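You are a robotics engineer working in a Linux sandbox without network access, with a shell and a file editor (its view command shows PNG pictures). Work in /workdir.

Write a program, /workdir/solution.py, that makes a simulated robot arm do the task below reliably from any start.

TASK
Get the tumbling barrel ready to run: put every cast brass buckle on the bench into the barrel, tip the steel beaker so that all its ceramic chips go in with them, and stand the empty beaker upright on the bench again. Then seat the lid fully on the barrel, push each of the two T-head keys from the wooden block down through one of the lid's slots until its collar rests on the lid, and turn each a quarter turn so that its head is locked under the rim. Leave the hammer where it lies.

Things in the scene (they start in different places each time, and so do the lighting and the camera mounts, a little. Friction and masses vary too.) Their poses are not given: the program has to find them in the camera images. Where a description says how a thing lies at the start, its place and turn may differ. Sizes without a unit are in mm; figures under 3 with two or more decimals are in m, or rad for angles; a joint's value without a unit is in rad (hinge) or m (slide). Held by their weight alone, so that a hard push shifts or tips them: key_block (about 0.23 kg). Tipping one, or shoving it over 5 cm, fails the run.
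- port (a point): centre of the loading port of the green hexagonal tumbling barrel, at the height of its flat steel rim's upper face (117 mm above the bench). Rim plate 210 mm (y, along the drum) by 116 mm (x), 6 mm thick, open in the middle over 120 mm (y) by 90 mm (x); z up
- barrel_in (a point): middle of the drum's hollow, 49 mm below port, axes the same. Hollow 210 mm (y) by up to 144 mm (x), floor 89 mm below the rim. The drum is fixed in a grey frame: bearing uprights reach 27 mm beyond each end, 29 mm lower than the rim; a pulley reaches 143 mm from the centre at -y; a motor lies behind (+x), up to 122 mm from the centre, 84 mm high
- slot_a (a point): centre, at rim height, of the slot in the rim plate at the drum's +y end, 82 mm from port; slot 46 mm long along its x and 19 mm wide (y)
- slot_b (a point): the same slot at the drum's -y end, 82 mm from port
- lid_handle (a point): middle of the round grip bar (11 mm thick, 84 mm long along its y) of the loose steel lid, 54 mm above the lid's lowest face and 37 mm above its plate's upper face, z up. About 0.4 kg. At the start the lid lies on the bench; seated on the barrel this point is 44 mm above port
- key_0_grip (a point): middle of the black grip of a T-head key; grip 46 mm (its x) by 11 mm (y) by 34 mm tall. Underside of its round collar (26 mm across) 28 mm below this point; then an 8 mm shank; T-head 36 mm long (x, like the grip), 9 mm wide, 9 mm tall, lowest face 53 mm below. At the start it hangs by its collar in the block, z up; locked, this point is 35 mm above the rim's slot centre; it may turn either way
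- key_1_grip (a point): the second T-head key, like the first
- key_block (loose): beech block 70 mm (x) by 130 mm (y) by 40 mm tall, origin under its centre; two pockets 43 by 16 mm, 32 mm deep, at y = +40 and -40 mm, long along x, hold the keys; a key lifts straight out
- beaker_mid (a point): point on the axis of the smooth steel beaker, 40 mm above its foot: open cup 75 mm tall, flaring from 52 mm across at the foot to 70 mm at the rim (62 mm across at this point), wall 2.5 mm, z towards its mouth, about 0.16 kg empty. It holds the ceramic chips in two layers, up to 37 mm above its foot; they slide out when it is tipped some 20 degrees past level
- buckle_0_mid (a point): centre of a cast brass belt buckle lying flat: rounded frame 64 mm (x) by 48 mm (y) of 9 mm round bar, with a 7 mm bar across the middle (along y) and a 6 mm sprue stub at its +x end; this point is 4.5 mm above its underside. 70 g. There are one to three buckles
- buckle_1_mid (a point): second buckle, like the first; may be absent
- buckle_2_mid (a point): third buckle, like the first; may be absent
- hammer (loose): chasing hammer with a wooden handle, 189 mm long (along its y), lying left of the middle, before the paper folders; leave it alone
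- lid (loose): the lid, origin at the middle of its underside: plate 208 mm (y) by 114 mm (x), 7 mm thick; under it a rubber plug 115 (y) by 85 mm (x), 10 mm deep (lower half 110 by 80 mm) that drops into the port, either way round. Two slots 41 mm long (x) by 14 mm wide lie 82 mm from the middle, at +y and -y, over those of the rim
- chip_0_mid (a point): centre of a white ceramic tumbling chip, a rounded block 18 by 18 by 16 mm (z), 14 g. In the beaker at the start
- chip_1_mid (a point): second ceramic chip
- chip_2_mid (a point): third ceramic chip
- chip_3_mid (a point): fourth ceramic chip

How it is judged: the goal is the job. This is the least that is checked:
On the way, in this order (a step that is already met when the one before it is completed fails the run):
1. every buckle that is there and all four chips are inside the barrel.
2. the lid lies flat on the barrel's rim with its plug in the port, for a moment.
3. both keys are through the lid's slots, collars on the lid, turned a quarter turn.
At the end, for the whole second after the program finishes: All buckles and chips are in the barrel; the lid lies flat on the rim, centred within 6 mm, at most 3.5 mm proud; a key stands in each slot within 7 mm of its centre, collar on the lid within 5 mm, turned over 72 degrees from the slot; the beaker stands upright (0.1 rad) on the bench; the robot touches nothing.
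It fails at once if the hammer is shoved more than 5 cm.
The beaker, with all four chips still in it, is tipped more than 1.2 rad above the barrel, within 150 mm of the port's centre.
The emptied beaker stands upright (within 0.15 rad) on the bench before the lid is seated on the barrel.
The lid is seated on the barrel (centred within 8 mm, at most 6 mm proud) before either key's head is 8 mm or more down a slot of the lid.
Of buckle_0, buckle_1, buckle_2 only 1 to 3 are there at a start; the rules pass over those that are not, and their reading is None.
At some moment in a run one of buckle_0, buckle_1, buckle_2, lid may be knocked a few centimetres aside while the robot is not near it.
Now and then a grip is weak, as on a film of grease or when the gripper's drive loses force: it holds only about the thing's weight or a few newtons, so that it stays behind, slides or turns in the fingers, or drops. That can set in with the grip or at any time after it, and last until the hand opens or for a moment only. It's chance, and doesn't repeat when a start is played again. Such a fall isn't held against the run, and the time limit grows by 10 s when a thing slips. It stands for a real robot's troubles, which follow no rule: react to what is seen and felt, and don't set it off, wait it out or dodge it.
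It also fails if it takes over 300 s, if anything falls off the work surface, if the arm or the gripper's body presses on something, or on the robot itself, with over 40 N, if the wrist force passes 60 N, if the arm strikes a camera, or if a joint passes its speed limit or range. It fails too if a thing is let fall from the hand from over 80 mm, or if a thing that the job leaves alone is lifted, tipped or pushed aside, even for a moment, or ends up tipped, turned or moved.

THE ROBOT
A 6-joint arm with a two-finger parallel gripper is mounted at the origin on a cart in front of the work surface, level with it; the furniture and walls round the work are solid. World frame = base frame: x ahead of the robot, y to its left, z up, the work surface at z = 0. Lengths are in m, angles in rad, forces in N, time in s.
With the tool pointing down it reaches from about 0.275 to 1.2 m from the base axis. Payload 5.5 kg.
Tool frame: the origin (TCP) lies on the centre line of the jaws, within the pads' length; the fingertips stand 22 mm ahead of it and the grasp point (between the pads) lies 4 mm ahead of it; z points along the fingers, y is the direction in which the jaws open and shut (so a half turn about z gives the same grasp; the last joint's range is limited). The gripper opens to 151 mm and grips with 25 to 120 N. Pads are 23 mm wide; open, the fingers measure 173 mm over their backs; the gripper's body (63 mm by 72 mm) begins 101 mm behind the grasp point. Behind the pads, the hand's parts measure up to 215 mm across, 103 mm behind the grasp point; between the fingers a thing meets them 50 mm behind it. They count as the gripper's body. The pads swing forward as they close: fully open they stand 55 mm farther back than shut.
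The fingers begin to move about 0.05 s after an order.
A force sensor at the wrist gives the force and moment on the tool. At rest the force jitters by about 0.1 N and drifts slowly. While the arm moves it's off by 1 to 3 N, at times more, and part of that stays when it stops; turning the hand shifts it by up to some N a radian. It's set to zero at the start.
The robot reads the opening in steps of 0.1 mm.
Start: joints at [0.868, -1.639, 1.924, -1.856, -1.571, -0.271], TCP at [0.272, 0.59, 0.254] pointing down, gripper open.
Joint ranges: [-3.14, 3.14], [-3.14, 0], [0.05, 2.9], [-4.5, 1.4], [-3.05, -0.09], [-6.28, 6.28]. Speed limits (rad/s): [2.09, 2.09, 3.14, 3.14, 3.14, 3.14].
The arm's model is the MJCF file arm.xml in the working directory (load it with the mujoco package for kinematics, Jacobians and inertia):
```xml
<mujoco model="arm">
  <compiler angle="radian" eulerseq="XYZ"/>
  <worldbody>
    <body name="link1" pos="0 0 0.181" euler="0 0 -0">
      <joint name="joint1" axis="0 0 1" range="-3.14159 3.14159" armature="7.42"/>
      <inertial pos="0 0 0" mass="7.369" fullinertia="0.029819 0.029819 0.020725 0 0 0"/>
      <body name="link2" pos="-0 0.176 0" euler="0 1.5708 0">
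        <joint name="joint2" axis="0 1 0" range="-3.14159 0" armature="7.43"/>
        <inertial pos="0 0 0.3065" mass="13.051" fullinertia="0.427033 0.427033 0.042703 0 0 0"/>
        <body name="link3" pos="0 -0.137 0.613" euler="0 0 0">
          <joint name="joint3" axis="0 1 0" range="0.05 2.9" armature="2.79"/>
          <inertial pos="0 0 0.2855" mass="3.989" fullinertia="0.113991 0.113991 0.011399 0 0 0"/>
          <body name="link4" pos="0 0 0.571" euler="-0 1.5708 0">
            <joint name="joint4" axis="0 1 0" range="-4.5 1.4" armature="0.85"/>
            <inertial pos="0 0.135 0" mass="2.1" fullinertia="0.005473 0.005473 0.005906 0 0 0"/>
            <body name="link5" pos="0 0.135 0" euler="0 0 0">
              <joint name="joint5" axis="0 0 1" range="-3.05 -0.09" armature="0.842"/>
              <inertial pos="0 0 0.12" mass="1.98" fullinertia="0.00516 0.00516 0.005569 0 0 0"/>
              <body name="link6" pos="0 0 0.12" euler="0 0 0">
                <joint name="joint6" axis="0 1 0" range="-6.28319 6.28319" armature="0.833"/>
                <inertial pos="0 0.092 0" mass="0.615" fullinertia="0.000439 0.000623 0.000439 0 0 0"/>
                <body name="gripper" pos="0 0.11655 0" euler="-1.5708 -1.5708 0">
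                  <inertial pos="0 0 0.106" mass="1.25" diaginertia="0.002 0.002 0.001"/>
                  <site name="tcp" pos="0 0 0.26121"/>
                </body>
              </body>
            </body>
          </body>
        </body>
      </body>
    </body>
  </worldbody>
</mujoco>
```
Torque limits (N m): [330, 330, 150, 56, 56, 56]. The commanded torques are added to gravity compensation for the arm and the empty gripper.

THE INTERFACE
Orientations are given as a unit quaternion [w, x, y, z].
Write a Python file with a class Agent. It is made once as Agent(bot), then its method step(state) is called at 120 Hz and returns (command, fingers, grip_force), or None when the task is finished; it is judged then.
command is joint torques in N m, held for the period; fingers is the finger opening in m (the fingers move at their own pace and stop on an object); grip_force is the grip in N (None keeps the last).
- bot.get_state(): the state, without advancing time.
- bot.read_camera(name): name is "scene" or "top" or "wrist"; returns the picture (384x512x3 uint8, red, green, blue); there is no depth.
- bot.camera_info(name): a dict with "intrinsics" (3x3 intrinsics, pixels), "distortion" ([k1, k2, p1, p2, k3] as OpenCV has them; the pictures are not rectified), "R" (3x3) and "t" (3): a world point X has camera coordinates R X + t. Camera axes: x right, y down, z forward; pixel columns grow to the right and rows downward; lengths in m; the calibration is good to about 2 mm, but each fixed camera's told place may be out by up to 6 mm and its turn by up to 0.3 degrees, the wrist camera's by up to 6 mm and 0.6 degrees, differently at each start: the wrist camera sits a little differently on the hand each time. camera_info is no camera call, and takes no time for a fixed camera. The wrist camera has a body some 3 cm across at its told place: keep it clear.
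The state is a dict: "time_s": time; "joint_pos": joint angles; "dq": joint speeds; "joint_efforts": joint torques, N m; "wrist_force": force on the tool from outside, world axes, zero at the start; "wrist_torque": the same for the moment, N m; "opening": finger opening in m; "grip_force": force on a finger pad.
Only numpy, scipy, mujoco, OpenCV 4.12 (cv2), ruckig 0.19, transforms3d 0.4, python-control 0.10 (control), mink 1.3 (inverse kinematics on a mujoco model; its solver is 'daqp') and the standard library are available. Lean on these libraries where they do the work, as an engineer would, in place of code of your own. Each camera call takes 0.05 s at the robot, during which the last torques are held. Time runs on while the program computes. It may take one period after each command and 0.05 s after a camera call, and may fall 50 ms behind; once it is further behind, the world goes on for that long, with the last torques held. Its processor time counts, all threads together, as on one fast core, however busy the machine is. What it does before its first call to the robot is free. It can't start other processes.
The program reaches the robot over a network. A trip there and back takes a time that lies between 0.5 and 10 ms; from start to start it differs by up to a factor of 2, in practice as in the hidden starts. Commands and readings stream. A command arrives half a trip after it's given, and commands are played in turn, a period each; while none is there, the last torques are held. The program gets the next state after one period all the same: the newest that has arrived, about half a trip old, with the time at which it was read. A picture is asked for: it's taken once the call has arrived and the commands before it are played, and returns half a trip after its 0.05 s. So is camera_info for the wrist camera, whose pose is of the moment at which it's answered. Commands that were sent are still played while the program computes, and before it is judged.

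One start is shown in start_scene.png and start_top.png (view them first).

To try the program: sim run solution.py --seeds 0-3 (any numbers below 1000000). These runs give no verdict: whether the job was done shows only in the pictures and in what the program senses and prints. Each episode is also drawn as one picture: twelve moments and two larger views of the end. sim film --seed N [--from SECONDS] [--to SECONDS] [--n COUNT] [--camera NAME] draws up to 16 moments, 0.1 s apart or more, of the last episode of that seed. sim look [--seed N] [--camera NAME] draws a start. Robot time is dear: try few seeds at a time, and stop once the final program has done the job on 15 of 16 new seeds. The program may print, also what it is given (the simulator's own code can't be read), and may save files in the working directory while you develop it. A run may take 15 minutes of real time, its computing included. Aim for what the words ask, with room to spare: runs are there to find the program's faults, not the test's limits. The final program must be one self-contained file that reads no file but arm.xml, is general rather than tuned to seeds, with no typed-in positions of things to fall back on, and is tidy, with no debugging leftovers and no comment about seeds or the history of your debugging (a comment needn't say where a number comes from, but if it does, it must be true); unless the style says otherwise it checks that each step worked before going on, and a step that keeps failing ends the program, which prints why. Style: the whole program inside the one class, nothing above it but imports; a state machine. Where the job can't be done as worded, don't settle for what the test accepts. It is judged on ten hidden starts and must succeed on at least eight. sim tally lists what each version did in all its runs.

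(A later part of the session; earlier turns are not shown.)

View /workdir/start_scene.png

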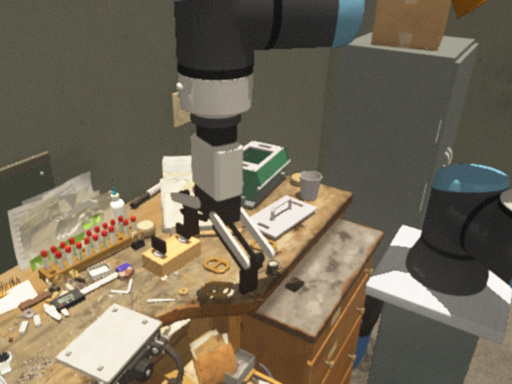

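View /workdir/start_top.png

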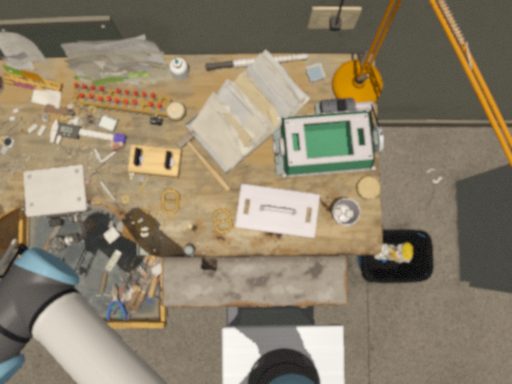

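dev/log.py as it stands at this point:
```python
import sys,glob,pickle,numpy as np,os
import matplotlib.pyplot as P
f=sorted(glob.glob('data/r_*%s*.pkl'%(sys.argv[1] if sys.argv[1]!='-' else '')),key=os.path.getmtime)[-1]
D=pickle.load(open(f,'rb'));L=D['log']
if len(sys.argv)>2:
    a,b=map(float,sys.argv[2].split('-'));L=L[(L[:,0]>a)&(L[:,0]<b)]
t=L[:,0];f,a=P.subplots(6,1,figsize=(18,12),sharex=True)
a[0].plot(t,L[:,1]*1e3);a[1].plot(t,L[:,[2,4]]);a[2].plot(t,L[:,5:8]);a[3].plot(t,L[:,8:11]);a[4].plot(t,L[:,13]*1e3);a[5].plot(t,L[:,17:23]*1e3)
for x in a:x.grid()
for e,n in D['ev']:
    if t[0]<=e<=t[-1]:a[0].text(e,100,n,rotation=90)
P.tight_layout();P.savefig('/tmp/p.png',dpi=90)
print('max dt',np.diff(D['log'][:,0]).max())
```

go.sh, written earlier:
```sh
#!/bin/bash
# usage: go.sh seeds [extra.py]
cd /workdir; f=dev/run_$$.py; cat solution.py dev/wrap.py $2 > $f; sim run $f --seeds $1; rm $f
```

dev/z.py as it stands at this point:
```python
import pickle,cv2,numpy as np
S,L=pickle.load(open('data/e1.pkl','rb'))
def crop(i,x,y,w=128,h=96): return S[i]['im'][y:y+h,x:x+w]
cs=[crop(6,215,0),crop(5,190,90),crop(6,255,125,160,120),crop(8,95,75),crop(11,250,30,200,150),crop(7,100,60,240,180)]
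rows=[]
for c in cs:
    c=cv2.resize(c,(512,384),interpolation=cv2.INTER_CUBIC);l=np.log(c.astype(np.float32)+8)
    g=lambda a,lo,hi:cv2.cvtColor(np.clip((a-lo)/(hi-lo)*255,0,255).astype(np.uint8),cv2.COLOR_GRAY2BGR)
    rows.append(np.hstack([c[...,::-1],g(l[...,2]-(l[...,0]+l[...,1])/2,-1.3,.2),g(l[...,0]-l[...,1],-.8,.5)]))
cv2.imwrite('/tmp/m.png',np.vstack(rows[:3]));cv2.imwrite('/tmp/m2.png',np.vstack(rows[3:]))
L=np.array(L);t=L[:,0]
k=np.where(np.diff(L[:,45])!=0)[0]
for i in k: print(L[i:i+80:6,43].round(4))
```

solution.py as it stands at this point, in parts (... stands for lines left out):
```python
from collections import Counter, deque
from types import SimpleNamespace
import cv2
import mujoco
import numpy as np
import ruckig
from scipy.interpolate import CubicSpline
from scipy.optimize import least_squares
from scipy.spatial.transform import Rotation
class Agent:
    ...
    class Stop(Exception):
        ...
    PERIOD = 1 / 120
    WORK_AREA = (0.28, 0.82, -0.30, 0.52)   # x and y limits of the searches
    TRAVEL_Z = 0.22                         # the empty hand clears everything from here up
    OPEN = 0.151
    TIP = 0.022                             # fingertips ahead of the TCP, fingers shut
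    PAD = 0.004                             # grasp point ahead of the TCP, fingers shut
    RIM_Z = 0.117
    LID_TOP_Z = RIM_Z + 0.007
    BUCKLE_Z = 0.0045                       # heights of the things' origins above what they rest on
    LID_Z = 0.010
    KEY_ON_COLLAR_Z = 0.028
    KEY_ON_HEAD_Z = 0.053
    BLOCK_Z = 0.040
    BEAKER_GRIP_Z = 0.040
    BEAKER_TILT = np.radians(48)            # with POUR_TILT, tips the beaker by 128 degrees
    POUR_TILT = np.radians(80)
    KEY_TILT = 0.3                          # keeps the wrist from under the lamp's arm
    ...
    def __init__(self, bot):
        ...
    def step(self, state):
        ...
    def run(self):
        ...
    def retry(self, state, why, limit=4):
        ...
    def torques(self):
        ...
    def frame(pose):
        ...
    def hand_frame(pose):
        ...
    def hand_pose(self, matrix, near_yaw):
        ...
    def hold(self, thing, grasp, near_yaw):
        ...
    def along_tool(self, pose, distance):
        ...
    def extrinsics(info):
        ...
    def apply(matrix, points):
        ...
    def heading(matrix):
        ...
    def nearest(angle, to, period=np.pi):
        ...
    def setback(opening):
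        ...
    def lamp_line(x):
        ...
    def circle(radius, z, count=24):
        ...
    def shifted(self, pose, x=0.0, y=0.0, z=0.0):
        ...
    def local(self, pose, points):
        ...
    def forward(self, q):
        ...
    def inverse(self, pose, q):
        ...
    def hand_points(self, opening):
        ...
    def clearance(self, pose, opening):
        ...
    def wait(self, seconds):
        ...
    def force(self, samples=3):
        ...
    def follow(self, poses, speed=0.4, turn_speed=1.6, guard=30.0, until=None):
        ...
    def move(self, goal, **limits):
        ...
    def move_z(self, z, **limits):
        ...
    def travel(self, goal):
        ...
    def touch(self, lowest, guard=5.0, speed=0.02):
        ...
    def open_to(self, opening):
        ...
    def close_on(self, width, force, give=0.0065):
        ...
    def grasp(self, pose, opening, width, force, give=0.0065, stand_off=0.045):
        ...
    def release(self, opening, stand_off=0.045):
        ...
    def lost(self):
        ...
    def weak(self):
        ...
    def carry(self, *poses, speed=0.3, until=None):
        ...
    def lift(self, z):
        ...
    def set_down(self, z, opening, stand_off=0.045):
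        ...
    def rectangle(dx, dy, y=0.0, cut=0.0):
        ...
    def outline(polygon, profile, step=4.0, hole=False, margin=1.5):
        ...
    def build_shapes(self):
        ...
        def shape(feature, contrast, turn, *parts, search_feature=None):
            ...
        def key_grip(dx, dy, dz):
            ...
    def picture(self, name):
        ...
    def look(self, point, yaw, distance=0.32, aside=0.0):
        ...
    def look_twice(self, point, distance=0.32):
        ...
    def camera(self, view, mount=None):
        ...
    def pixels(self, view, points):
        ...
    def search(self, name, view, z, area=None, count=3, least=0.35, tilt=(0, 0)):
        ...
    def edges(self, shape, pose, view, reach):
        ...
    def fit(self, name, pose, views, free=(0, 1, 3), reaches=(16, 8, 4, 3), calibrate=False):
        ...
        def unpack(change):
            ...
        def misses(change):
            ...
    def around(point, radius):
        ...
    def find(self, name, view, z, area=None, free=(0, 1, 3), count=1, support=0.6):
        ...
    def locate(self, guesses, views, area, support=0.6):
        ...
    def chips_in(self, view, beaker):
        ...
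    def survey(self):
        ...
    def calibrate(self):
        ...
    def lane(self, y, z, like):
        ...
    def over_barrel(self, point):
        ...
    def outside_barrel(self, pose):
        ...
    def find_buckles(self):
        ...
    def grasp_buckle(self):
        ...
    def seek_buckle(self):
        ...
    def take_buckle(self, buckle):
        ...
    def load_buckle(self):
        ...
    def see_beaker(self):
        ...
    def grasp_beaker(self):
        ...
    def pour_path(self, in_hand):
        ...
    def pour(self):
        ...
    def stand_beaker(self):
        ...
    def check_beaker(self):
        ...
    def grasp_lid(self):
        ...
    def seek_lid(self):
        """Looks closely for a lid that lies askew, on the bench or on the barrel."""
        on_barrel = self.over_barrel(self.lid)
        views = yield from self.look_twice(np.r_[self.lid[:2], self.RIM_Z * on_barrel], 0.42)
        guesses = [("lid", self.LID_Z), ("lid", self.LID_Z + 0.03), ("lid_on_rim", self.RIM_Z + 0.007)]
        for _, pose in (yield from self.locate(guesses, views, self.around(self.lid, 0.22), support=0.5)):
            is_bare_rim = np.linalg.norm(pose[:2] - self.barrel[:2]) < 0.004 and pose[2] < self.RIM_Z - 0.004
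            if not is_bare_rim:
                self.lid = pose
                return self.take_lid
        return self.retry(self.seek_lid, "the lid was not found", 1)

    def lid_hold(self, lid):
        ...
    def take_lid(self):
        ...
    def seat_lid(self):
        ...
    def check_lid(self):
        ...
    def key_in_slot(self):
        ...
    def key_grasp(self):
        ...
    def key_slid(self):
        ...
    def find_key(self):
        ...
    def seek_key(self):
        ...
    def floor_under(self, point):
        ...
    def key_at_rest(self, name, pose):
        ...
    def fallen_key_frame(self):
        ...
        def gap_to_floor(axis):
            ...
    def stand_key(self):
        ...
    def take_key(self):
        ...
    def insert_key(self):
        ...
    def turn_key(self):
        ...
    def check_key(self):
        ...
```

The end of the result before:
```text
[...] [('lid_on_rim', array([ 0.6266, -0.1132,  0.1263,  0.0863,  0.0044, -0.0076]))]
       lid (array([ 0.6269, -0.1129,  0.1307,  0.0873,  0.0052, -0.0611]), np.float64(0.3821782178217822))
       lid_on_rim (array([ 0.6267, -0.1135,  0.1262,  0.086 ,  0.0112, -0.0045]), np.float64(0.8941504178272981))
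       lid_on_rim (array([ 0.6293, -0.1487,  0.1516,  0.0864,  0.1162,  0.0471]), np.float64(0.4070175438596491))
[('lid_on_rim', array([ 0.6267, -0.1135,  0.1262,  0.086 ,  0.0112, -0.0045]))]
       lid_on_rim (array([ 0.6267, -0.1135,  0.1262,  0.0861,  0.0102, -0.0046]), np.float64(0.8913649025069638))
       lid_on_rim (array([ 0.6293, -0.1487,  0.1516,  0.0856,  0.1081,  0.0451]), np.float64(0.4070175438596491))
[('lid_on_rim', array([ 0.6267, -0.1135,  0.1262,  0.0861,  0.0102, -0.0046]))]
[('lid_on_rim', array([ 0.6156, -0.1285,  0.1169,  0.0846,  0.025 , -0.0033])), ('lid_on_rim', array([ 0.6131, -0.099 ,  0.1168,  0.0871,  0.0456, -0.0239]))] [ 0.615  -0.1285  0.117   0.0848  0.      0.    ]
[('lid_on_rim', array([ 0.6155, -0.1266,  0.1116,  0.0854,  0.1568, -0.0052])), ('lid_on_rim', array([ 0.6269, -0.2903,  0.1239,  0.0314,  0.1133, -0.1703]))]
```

```bash
cd /workdir; python - <<'E'
exec(open('/workdir/dev/ed.py').read())
R("< 0.004 and pose[2] < self.RIM_Z - 0.004","< 0.006 and pose[2] < self.RIM_Z - 0.003")
W()
E
cat >> dev/x_key.py <<'E'
_sd=Agent.set_down
def set_down(s,*a):
    if s._name=='stand_key': yield from s.picture('wrist')
    yield from _sd(s,*a)
Agent.set_down=set_down
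_rt=Agent.retry
Agent.retry=lambda s,st,why,limit=4:_rt(s,st,why,2 if 'picked up' in why else limit)
E
dev/go.sh 21,23 dev/x_key.py > /tmp/o1 & dev/go.sh 8 dev/x_a.py > /tmp/o2 & dev/go.sh 11 dev/x_b.py > /tmp/o3 & wait; cat /tmp/o1 /tmp/o2 /tmp/o3
```

```text
seed 21: ran (153.89 s)
  peaks (forces smoothed over 0.04 s; joint_speed as a share of its limit): {'wrist_N': 11.75, 'joint_speed': 0.59}
  printed:
    40.7 s: a key dropped; going to seek_key
      located [('key_flat', array([ 0.4389,  0.0782,  0.0074,  0.3672,  0.0058, -0.1594]))]
    62.0 s: a fallen key was picked up; going to find_key
    74.7 s: no firm grip on a key; going to find_key
    102.1 s: a key dropped; going to seek_key
      located [('key_flat', array([ 0.4308, -0.037 ,  0.0064, -0.4702,  0.0052,  0.1759]))]
    124.0 s: a fallen key was picked up; going to find_key
      located [('key_flat', array([ 0.4427,  0.0645,  0.0075, -0.0032,  0.0072, -0.1776]))]
    STOPPED in stand_key a fallen key was picked up (3 times)
    id 092603_9409 survey@0 calibrate@6 grasp_lid@15 take_lid@19 seat_lid@24 check_lid@28 find_key@31 take_key@35 insert_key@38 seek_key@41 stand_key@48 find_key@62 take_key@69 find_key@75 take_key@78 insert_key@83 turn_key@86 check_key@90 find_key@93 take_key@96 insert_key@100 seek_key@102 stand_key@110 find_key@124 seek_key@131 stand_key@138
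seed 23: ran (152.96 s)
  peaks (forces smoothed over 0.04 s; joint_speed as a share of its limit): {'wrist_N': 10.78, 'joint_speed': 0.52}
  printed:
    40.2 s: a key dropped; going to seek_key
      located [('key_flat', array([ 0.4049,  0.1612,  0.0068,  0.388 , -0.0077,  0.1686]))]
    57.7 s: a fallen key was picked up; going to find_key
      located [('key_flat', array([ 0.4283,  0.0634,  0.0069, -0.0014, -0.0096, -0.1946]))]
    85.8 s: a fallen key was picked up; going to find_key
    98.6 s: no firm grip on a key; going to find_key
    133.7 s: a key dropped; going to seek_key
      located [('key_flat', array([ 0.4195,  0.1364,  0.0066, -0.1724,  0.0007,  0.1554]))]
    STOPPED in stand_key a fallen key was picked up (3 times)
    id 092603_0092 survey@0 calibrate@6 grasp_lid@15 take_lid@19 seat_lid@24 check_lid@28 find_key@31 take_key@35 insert_key@39 seek_key@40 stand_key@45 find_key@58 seek_key@65 stand_key@72 find_key@86 take_key@93 find_key@99 take_key@101 insert_key@107 turn_key@118 check_key@122 find_key@125 take_key@128 insert_key@132 seek_key@134 stand_key@138
seed 21 drawn, picture: /workdir/pics/film_27_21.png
seed 23 drawn, picture: /workdir/pics/film_27_23.png
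2 run
seed 8: ran (47.8 s)
  peaks (forces smoothed over 0.04 s; joint_speed as a share of its limit): {'wrist_N': 12.24, 'joint_speed': 0.51}
  printed:
      located [('buckle', array([0.4309, 0.2093, 0.0032, 0.0282, 0.0118, 0.0126])), ('buckle', array([0.4309, 0.2093, 0.0032, 0.0281, 0.0118, 0.0127]))]
    36.0 s: a buckle slipped on its way into the drum; going to seek_buckle
      located [('buckle', array([ 0.4137,  0.1101,  0.0407, -0.0626, -0.8533, -0.001 ]))]
    STOPPED in seek_buckle the pose [ 0.366  0.113  0.22   6.219 -0.853 -1.57 ] is out of reach
    id 092603_8683 survey@0 calibrate@6 find_buckles@15 grasp_buckle@20 seek_buckle@22 load_buckle@33 seek_buckle@36
seed 8 drawn, picture: /workdir/pics/film_25_8.png
1 run
seed 11: ran (171.89 s)
  peaks (forces smoothed over 0.04 s; joint_speed as a share of its limit): {'wrist_N': 12.5, 'joint_speed': 0.57}
  printed:
    28.9 s: a buckle slipped on its way into the drum; going to seek_buckle
      located [('buckle', array([ 0.4258,  0.0376,  0.0202, -0.9072,  0.002 ,  0.0019])), ('buckle', array([ 0.4258,  0.0376,  0.0202, -0.9072,  0.002 ,  0.0019])), ('buckle', array([ 0.4258,  0.0376,  0.0202, -0.9072,  0.002 ,  0.0021]))]
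    75.6 s: the beaker was not seen to be emptied; going to grasp_beaker
    114.7 s: the lid is not on the port; going to seek_lid
      located [('lid_on_rim', array([ 0.6266, -0.1136,  0.1262,  0.0852,  0.0102, -0.0045]))]
    DONE
    id 092603_0678 survey@0 calibrate@6 find_buckles@15 grasp_buckle@20 load_buckle@26 seek_buckle@29 load_buckle@43 find_buckles@49 grasp_beaker@54 pour@64 stand_beaker@69 check_beaker@73 grasp_beaker@76 pour@84 stand_beaker@93 check_beaker@98 grasp_lid@100 take_lid@103 seat_lid@108 check_lid@112 seek_lid@115 take_lid@120 seat_lid@124 check_lid@128 find_key@131 take_key@134 insert_key@138 turn_key@144 check_key@148 find_key@151 take_key@154 insert_key@158 turn_key@164 check_key@167
seed 11 drawn, picture: /workdir/pics/film_28_11.png
1 run
```

```bash
cd /workdir; python - <<'E'
exec(open('/workdir/dev/off.py').read())
o=[]
for tag in ('092603_9409','092603_0092'):
    A,V,D=load(tag);row=[]
    for v in [v for v in V if v.st=='stand_key']:
        c=A.apply(v.hand,[0,0,.022-A.setback(.046)-.003]);print(v.t,A.hand_pose(v.hand,-1.57))
        im=cv2.resize(v.image[180:320,170:310,::-1],None,fx=4.5,fy=4.5,interpolation=cv2.INTER_CUBIC);im=(255*(im/255.)**.6).astype(np.uint8)
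        for ang,col in((0,(0,0,255)),(.14,(0,255,0)),(-.14,(255,0,0))):
            K=A.frame([*c,0,0,ang])
            P=[(x,y,z) for x in(-.018,.018) for y,z in((.0045,-.053),(.0045,-.044),(-.0045,-.044))]+([(x,y,z) for x in (-.019,.019) for y,z in((-.0043,.0158),(.0043,-.0158))] if ang==0 else [])
            for q in A.pixels(v,A.apply(K,P)):cv2.circle(im,tuple(((q-(170,180))*4.5+2).astype(int)),2,col,-1)
        row.append(im)
    o.append(np.hstack(row))
cv2.imwrite('/tmp/m.png',np.vstack(o))
E
python dev/log.py 092603_0092 52-58;cp /tmp/p.png /tmp/p1.png;python dev/log.py 092603_0092 93-119
```

View /tmp/m.png

View /tmp/p1.png

View /tmp/p.png

```text
59.1667 [ 0.4427  0.0291  0.11   -1.5708 -1.3965 -0.    ]
121.1333 [ 0.4427  0.0291  0.11   -1.5708 -1.3965 -0.    ]
149.5 [ 0.4428  0.0291  0.11   -1.5708 -1.3965 -0.    ]
54.8083 [ 0.4281  0.0303  0.11   -1.5708 -1.3965 -0.    ]
82.9417 [ 0.4282  0.0303  0.11   -1.5707 -1.3964 -0.0001]
148.575 [ 0.4281  0.0303  0.11   -1.5708 -1.3965 -0.    ]
max dt 0.06670000000000087
max dt 0.06670000000000087
```

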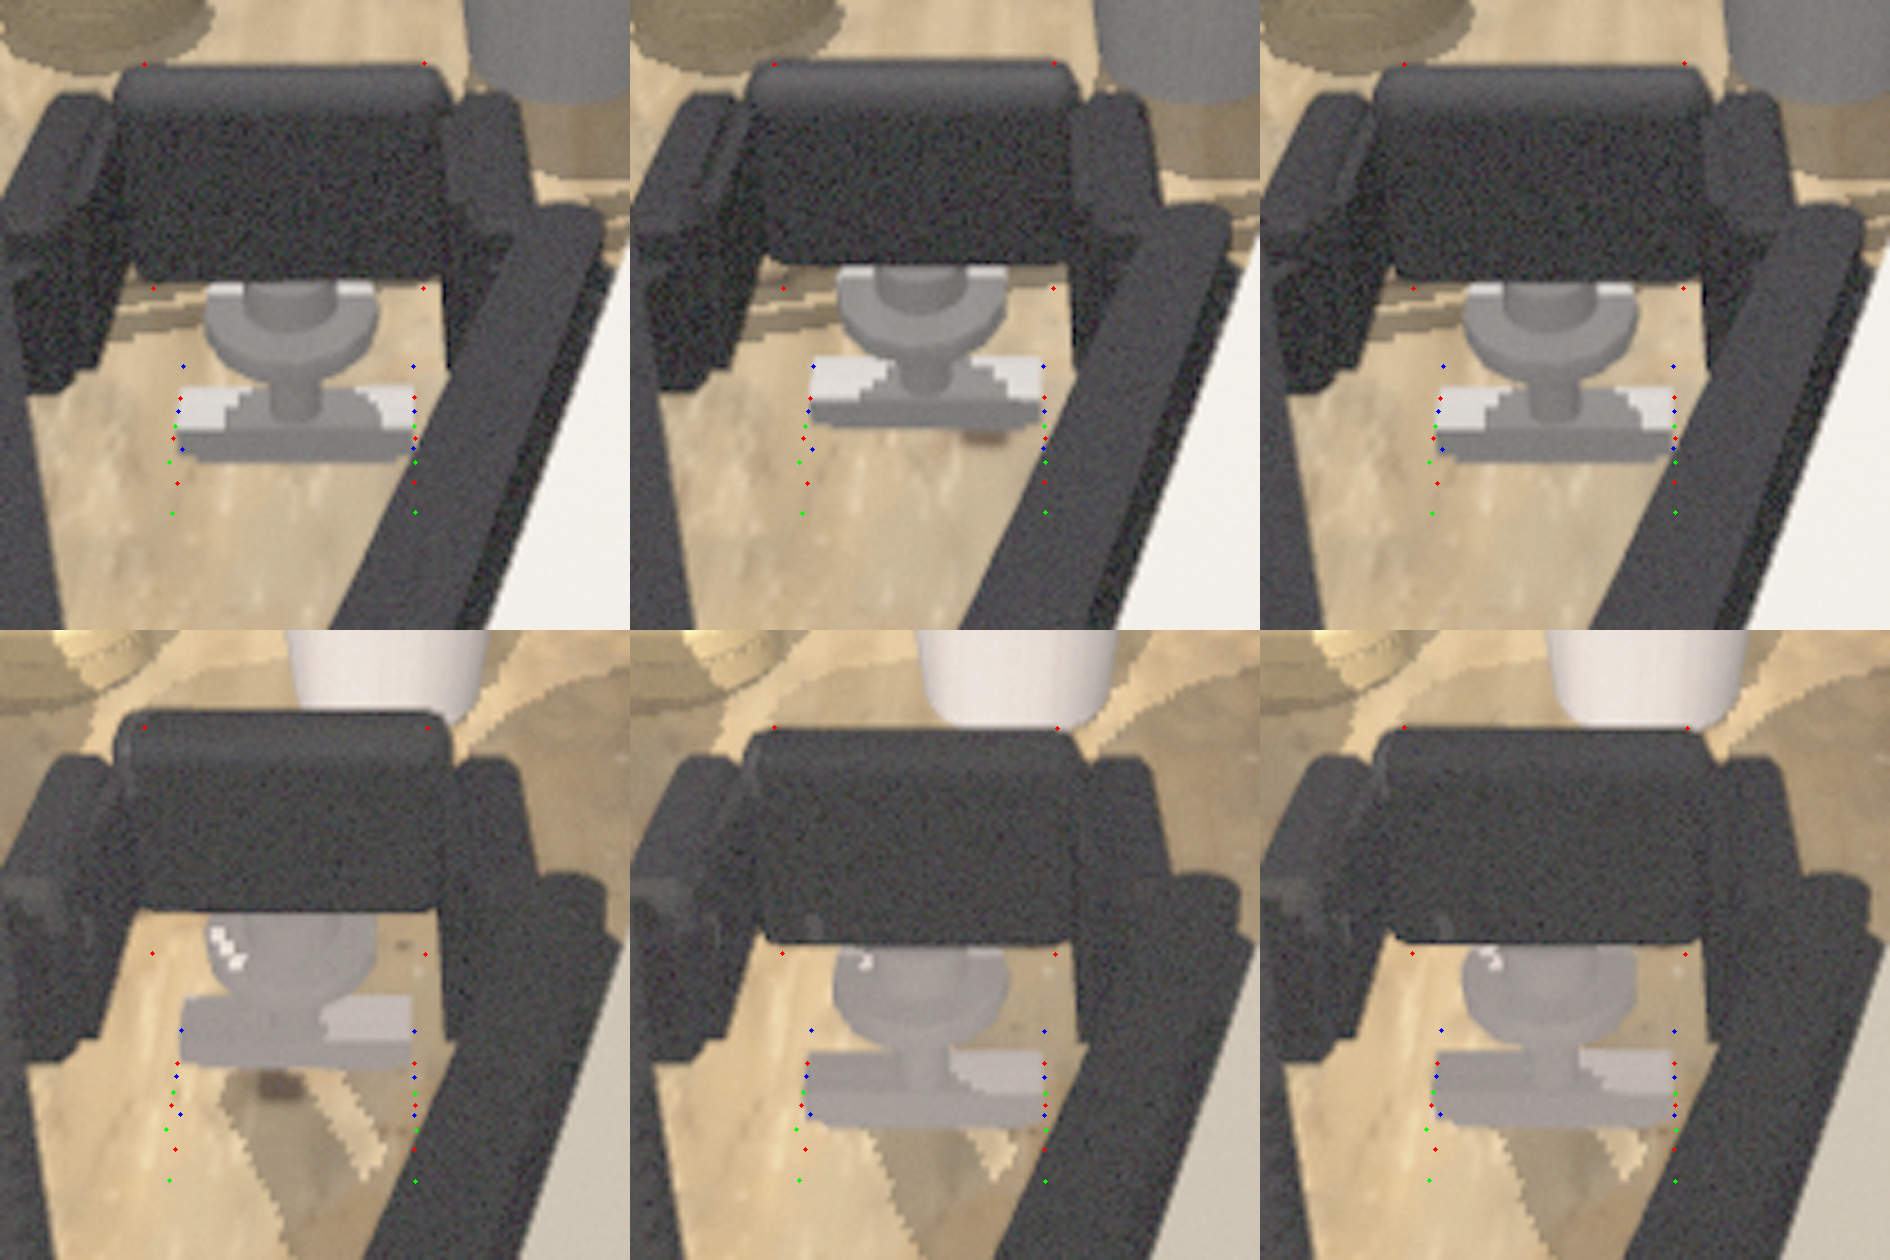

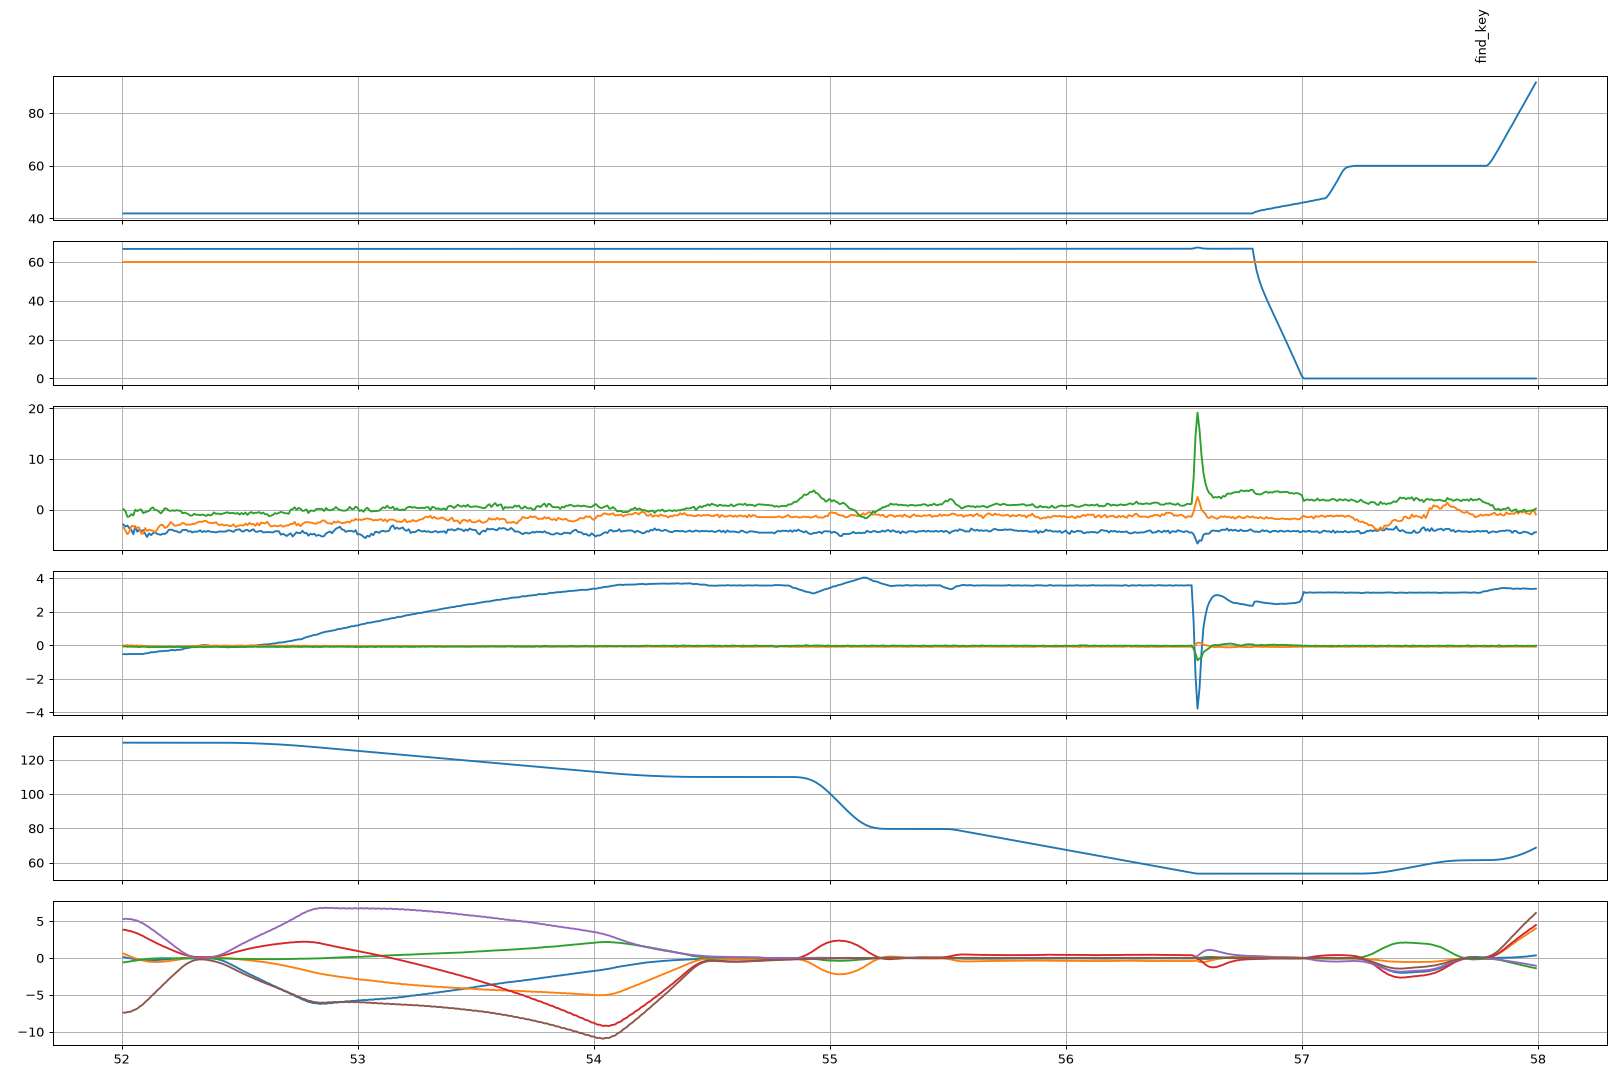

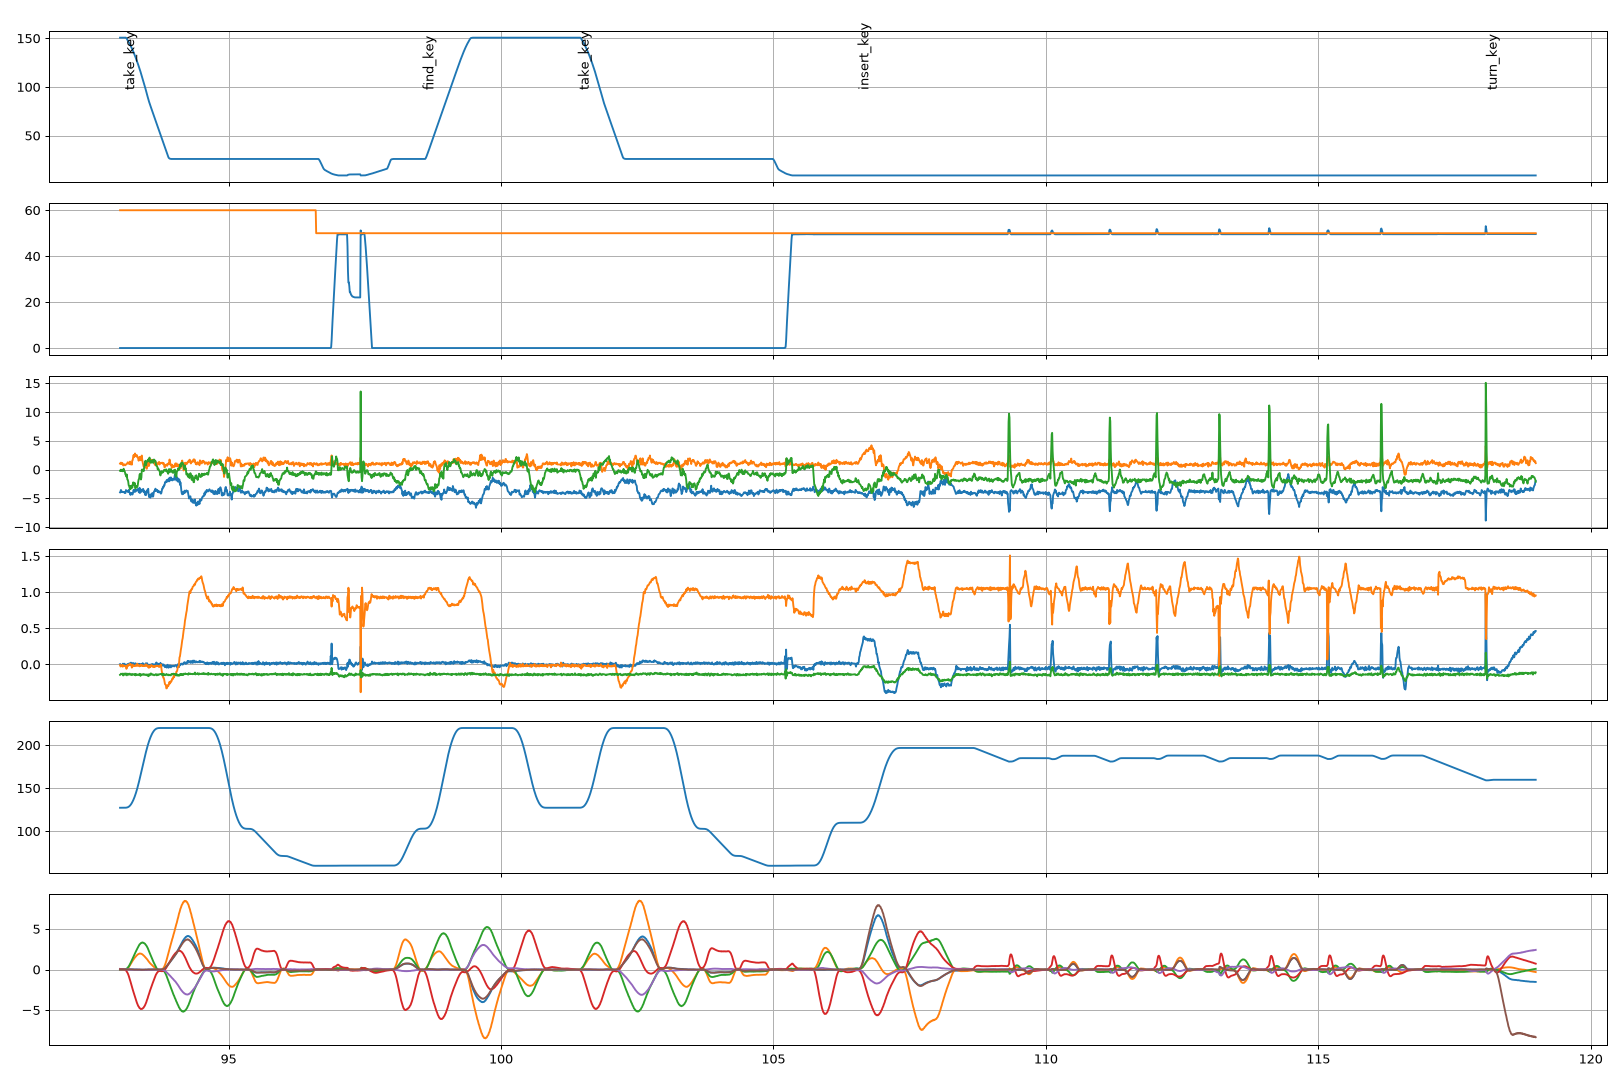

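```bash
cd /workdir; python - <<'E'
exec(open('/workdir/dev/off.py').read())
for tag in ('092603_9409','092603_0092','092603_0678','091444_8332','091855_8333'):
    A,V,D=load(tag);S=[v for v in V if v.st=='check_lid'][-2:];print(tag,A.barrel)
    for n,vs,fr in(('lid_slots',S,(0,1,2,3)),('lid_slots',S,(0,1,3)),('lid_slots',S[1:],(0,1,3)),('lid_on_rim',S,(0,1,2,3))):
        l,s=run(A.fit(n,A.barrel,vs,fr,(10,6,4,3)));print('   ',n,fr,len(vs),A.local(A.barrel,l[:3]),round(l[3]-A.barrel[3],4),round(s,2))
    K=[v for v in V if v.st=='check_key']
    for i,vs in enumerate(zip(K[::2],K[1::2])):
        g=A.shifted(A.barrel,y=(-.082,.082)[i],z=.035);g[3]+=np.pi/2
        k,s=run(A.fit('key',g,vs,(0,1,2,3),(10,6,4,3)));print('    key',A.local(A.barrel,k[:3]),k[3]-g[3],s)
A,V,D=load('092603_0092')
v=[v for v in V if v.st=='take_key'];print([x.t for x in v]);S=[v for v in V if v.st=='check_lid'][-2:]
cv2.imwrite('/tmp/m.png',np.hstack([cv2.resize(x.image[140:260,180:300,::-1],None,fx=4,fy=4) for x in v]+[cv2.resize(x.image[...,::-1],(640,480)) for x in S[:1]]))
E
sim film --seed 23 --from 108 --to 119 --n 6 --camera wrist
```

View /tmp/m.png

```text
092603_9409 [ 0.6177 -0.1263  0.117   0.0951  0.      0.    ]
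    lid_slots (0, 1, 2, 3) 2 [-0.      0.0001  0.0005] 0.0014 0.99
    lid_slots (0, 1, 3) 2 [-0.0001 -0.      0.    ] 0.0009 0.99
    lid_slots (0, 1, 3) 1 [-0.0002  0.0001  0.    ] -0.0009 1.0
    lid_on_rim (0, 1, 2, 3) 2 [0.0006 0.0001 0.0005] -0.0005 0.93
    key [-0.0003 -0.0817  0.0344] -0.0020216552631338036 0.9722222222222222
092603_0092 [ 0.6031 -0.1251  0.117   0.0693  0.      0.    ]
    lid_slots (0, 1, 2, 3) 2 [-0.0001  0.0004  0.0005] 0.0048 0.84
    lid_slots (0, 1, 3) 2 [-0.0002  0.0002  0.    ] 0.0042 0.87
    lid_slots (0, 1, 3) 1 [-0.0001  0.0005  0.    ] -0.0059 0.84
    lid_on_rim (0, 1, 2, 3) 2 [0.0005 0.0003 0.0001] -0.0009 0.82
    key [-0.0002 -0.0845  0.034 ] 0.004770821839203743 1.0
092603_0678 [ 0.6149 -0.1285  0.117   0.0846  0.      0.    ]
    lid_slots (0, 1, 2, 3) 2 [-0.0001  0.0001  0.0002] 0.005 0.83
    lid_slots (0, 1, 3) 2 [-0.0002  0.      0.    ] 0.0045 0.86
    lid_slots (0, 1, 3) 1 [-0.0006  0.0002  0.    ] 0.0011 0.77
    lid_on_rim (0, 1, 2, 3) 2 [0.0007 0.     0.0001] 0.0012 0.82
    key [ 0.0039 -0.0778  0.0335] 0.0036054987437901254 1.0
    key [-0.0008  0.0825  0.0341] 0.004325416213596167 1.0
091444_8332 [ 0.6031 -0.1251  0.117   0.0693  0.      0.    ]
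    lid_slots (0, 1, 2, 3) 2 [-0.0004  0.     -0.0022] 0.0003 0.78
    lid_slots (0, 1, 3) 2 [-0.0001  0.0003  0.    ] 0.0008 0.78
    lid_slots (0, 1, 3) 1 [-0.0002  0.0004  0.    ] -0.0001 0.75
    lid_on_rim (0, 1, 2, 3) 2 [ 0.0006  0.0001 -0.0001] -0.001 0.93
    key [-0.0009 -0.0818  0.0332] -0.0033246535799751342 1.0
091855_8333 [ 0.6177 -0.1263  0.117   0.0951  0.      0.    ]
    lid_slots (0, 1, 2, 3) 2 [ 0.0003 -0.0001  0.0005] 0.0016 0.99
    lid_slots (0, 1, 3) 2 [ 0.0002 -0.0002  0.    ] 0.001 0.99
    lid_slots (0, 1, 3) 1 [ 0.0001 -0.      0.    ] -0.0002 1.0
    lid_on_rim (0, 1, 2, 3) 2 [ 0.0007 -0.      0.0004] -0.0003 0.92
[38.5583, 106.5417, 131.7333]
picture: /workdir/pics/part_3_23.png
```

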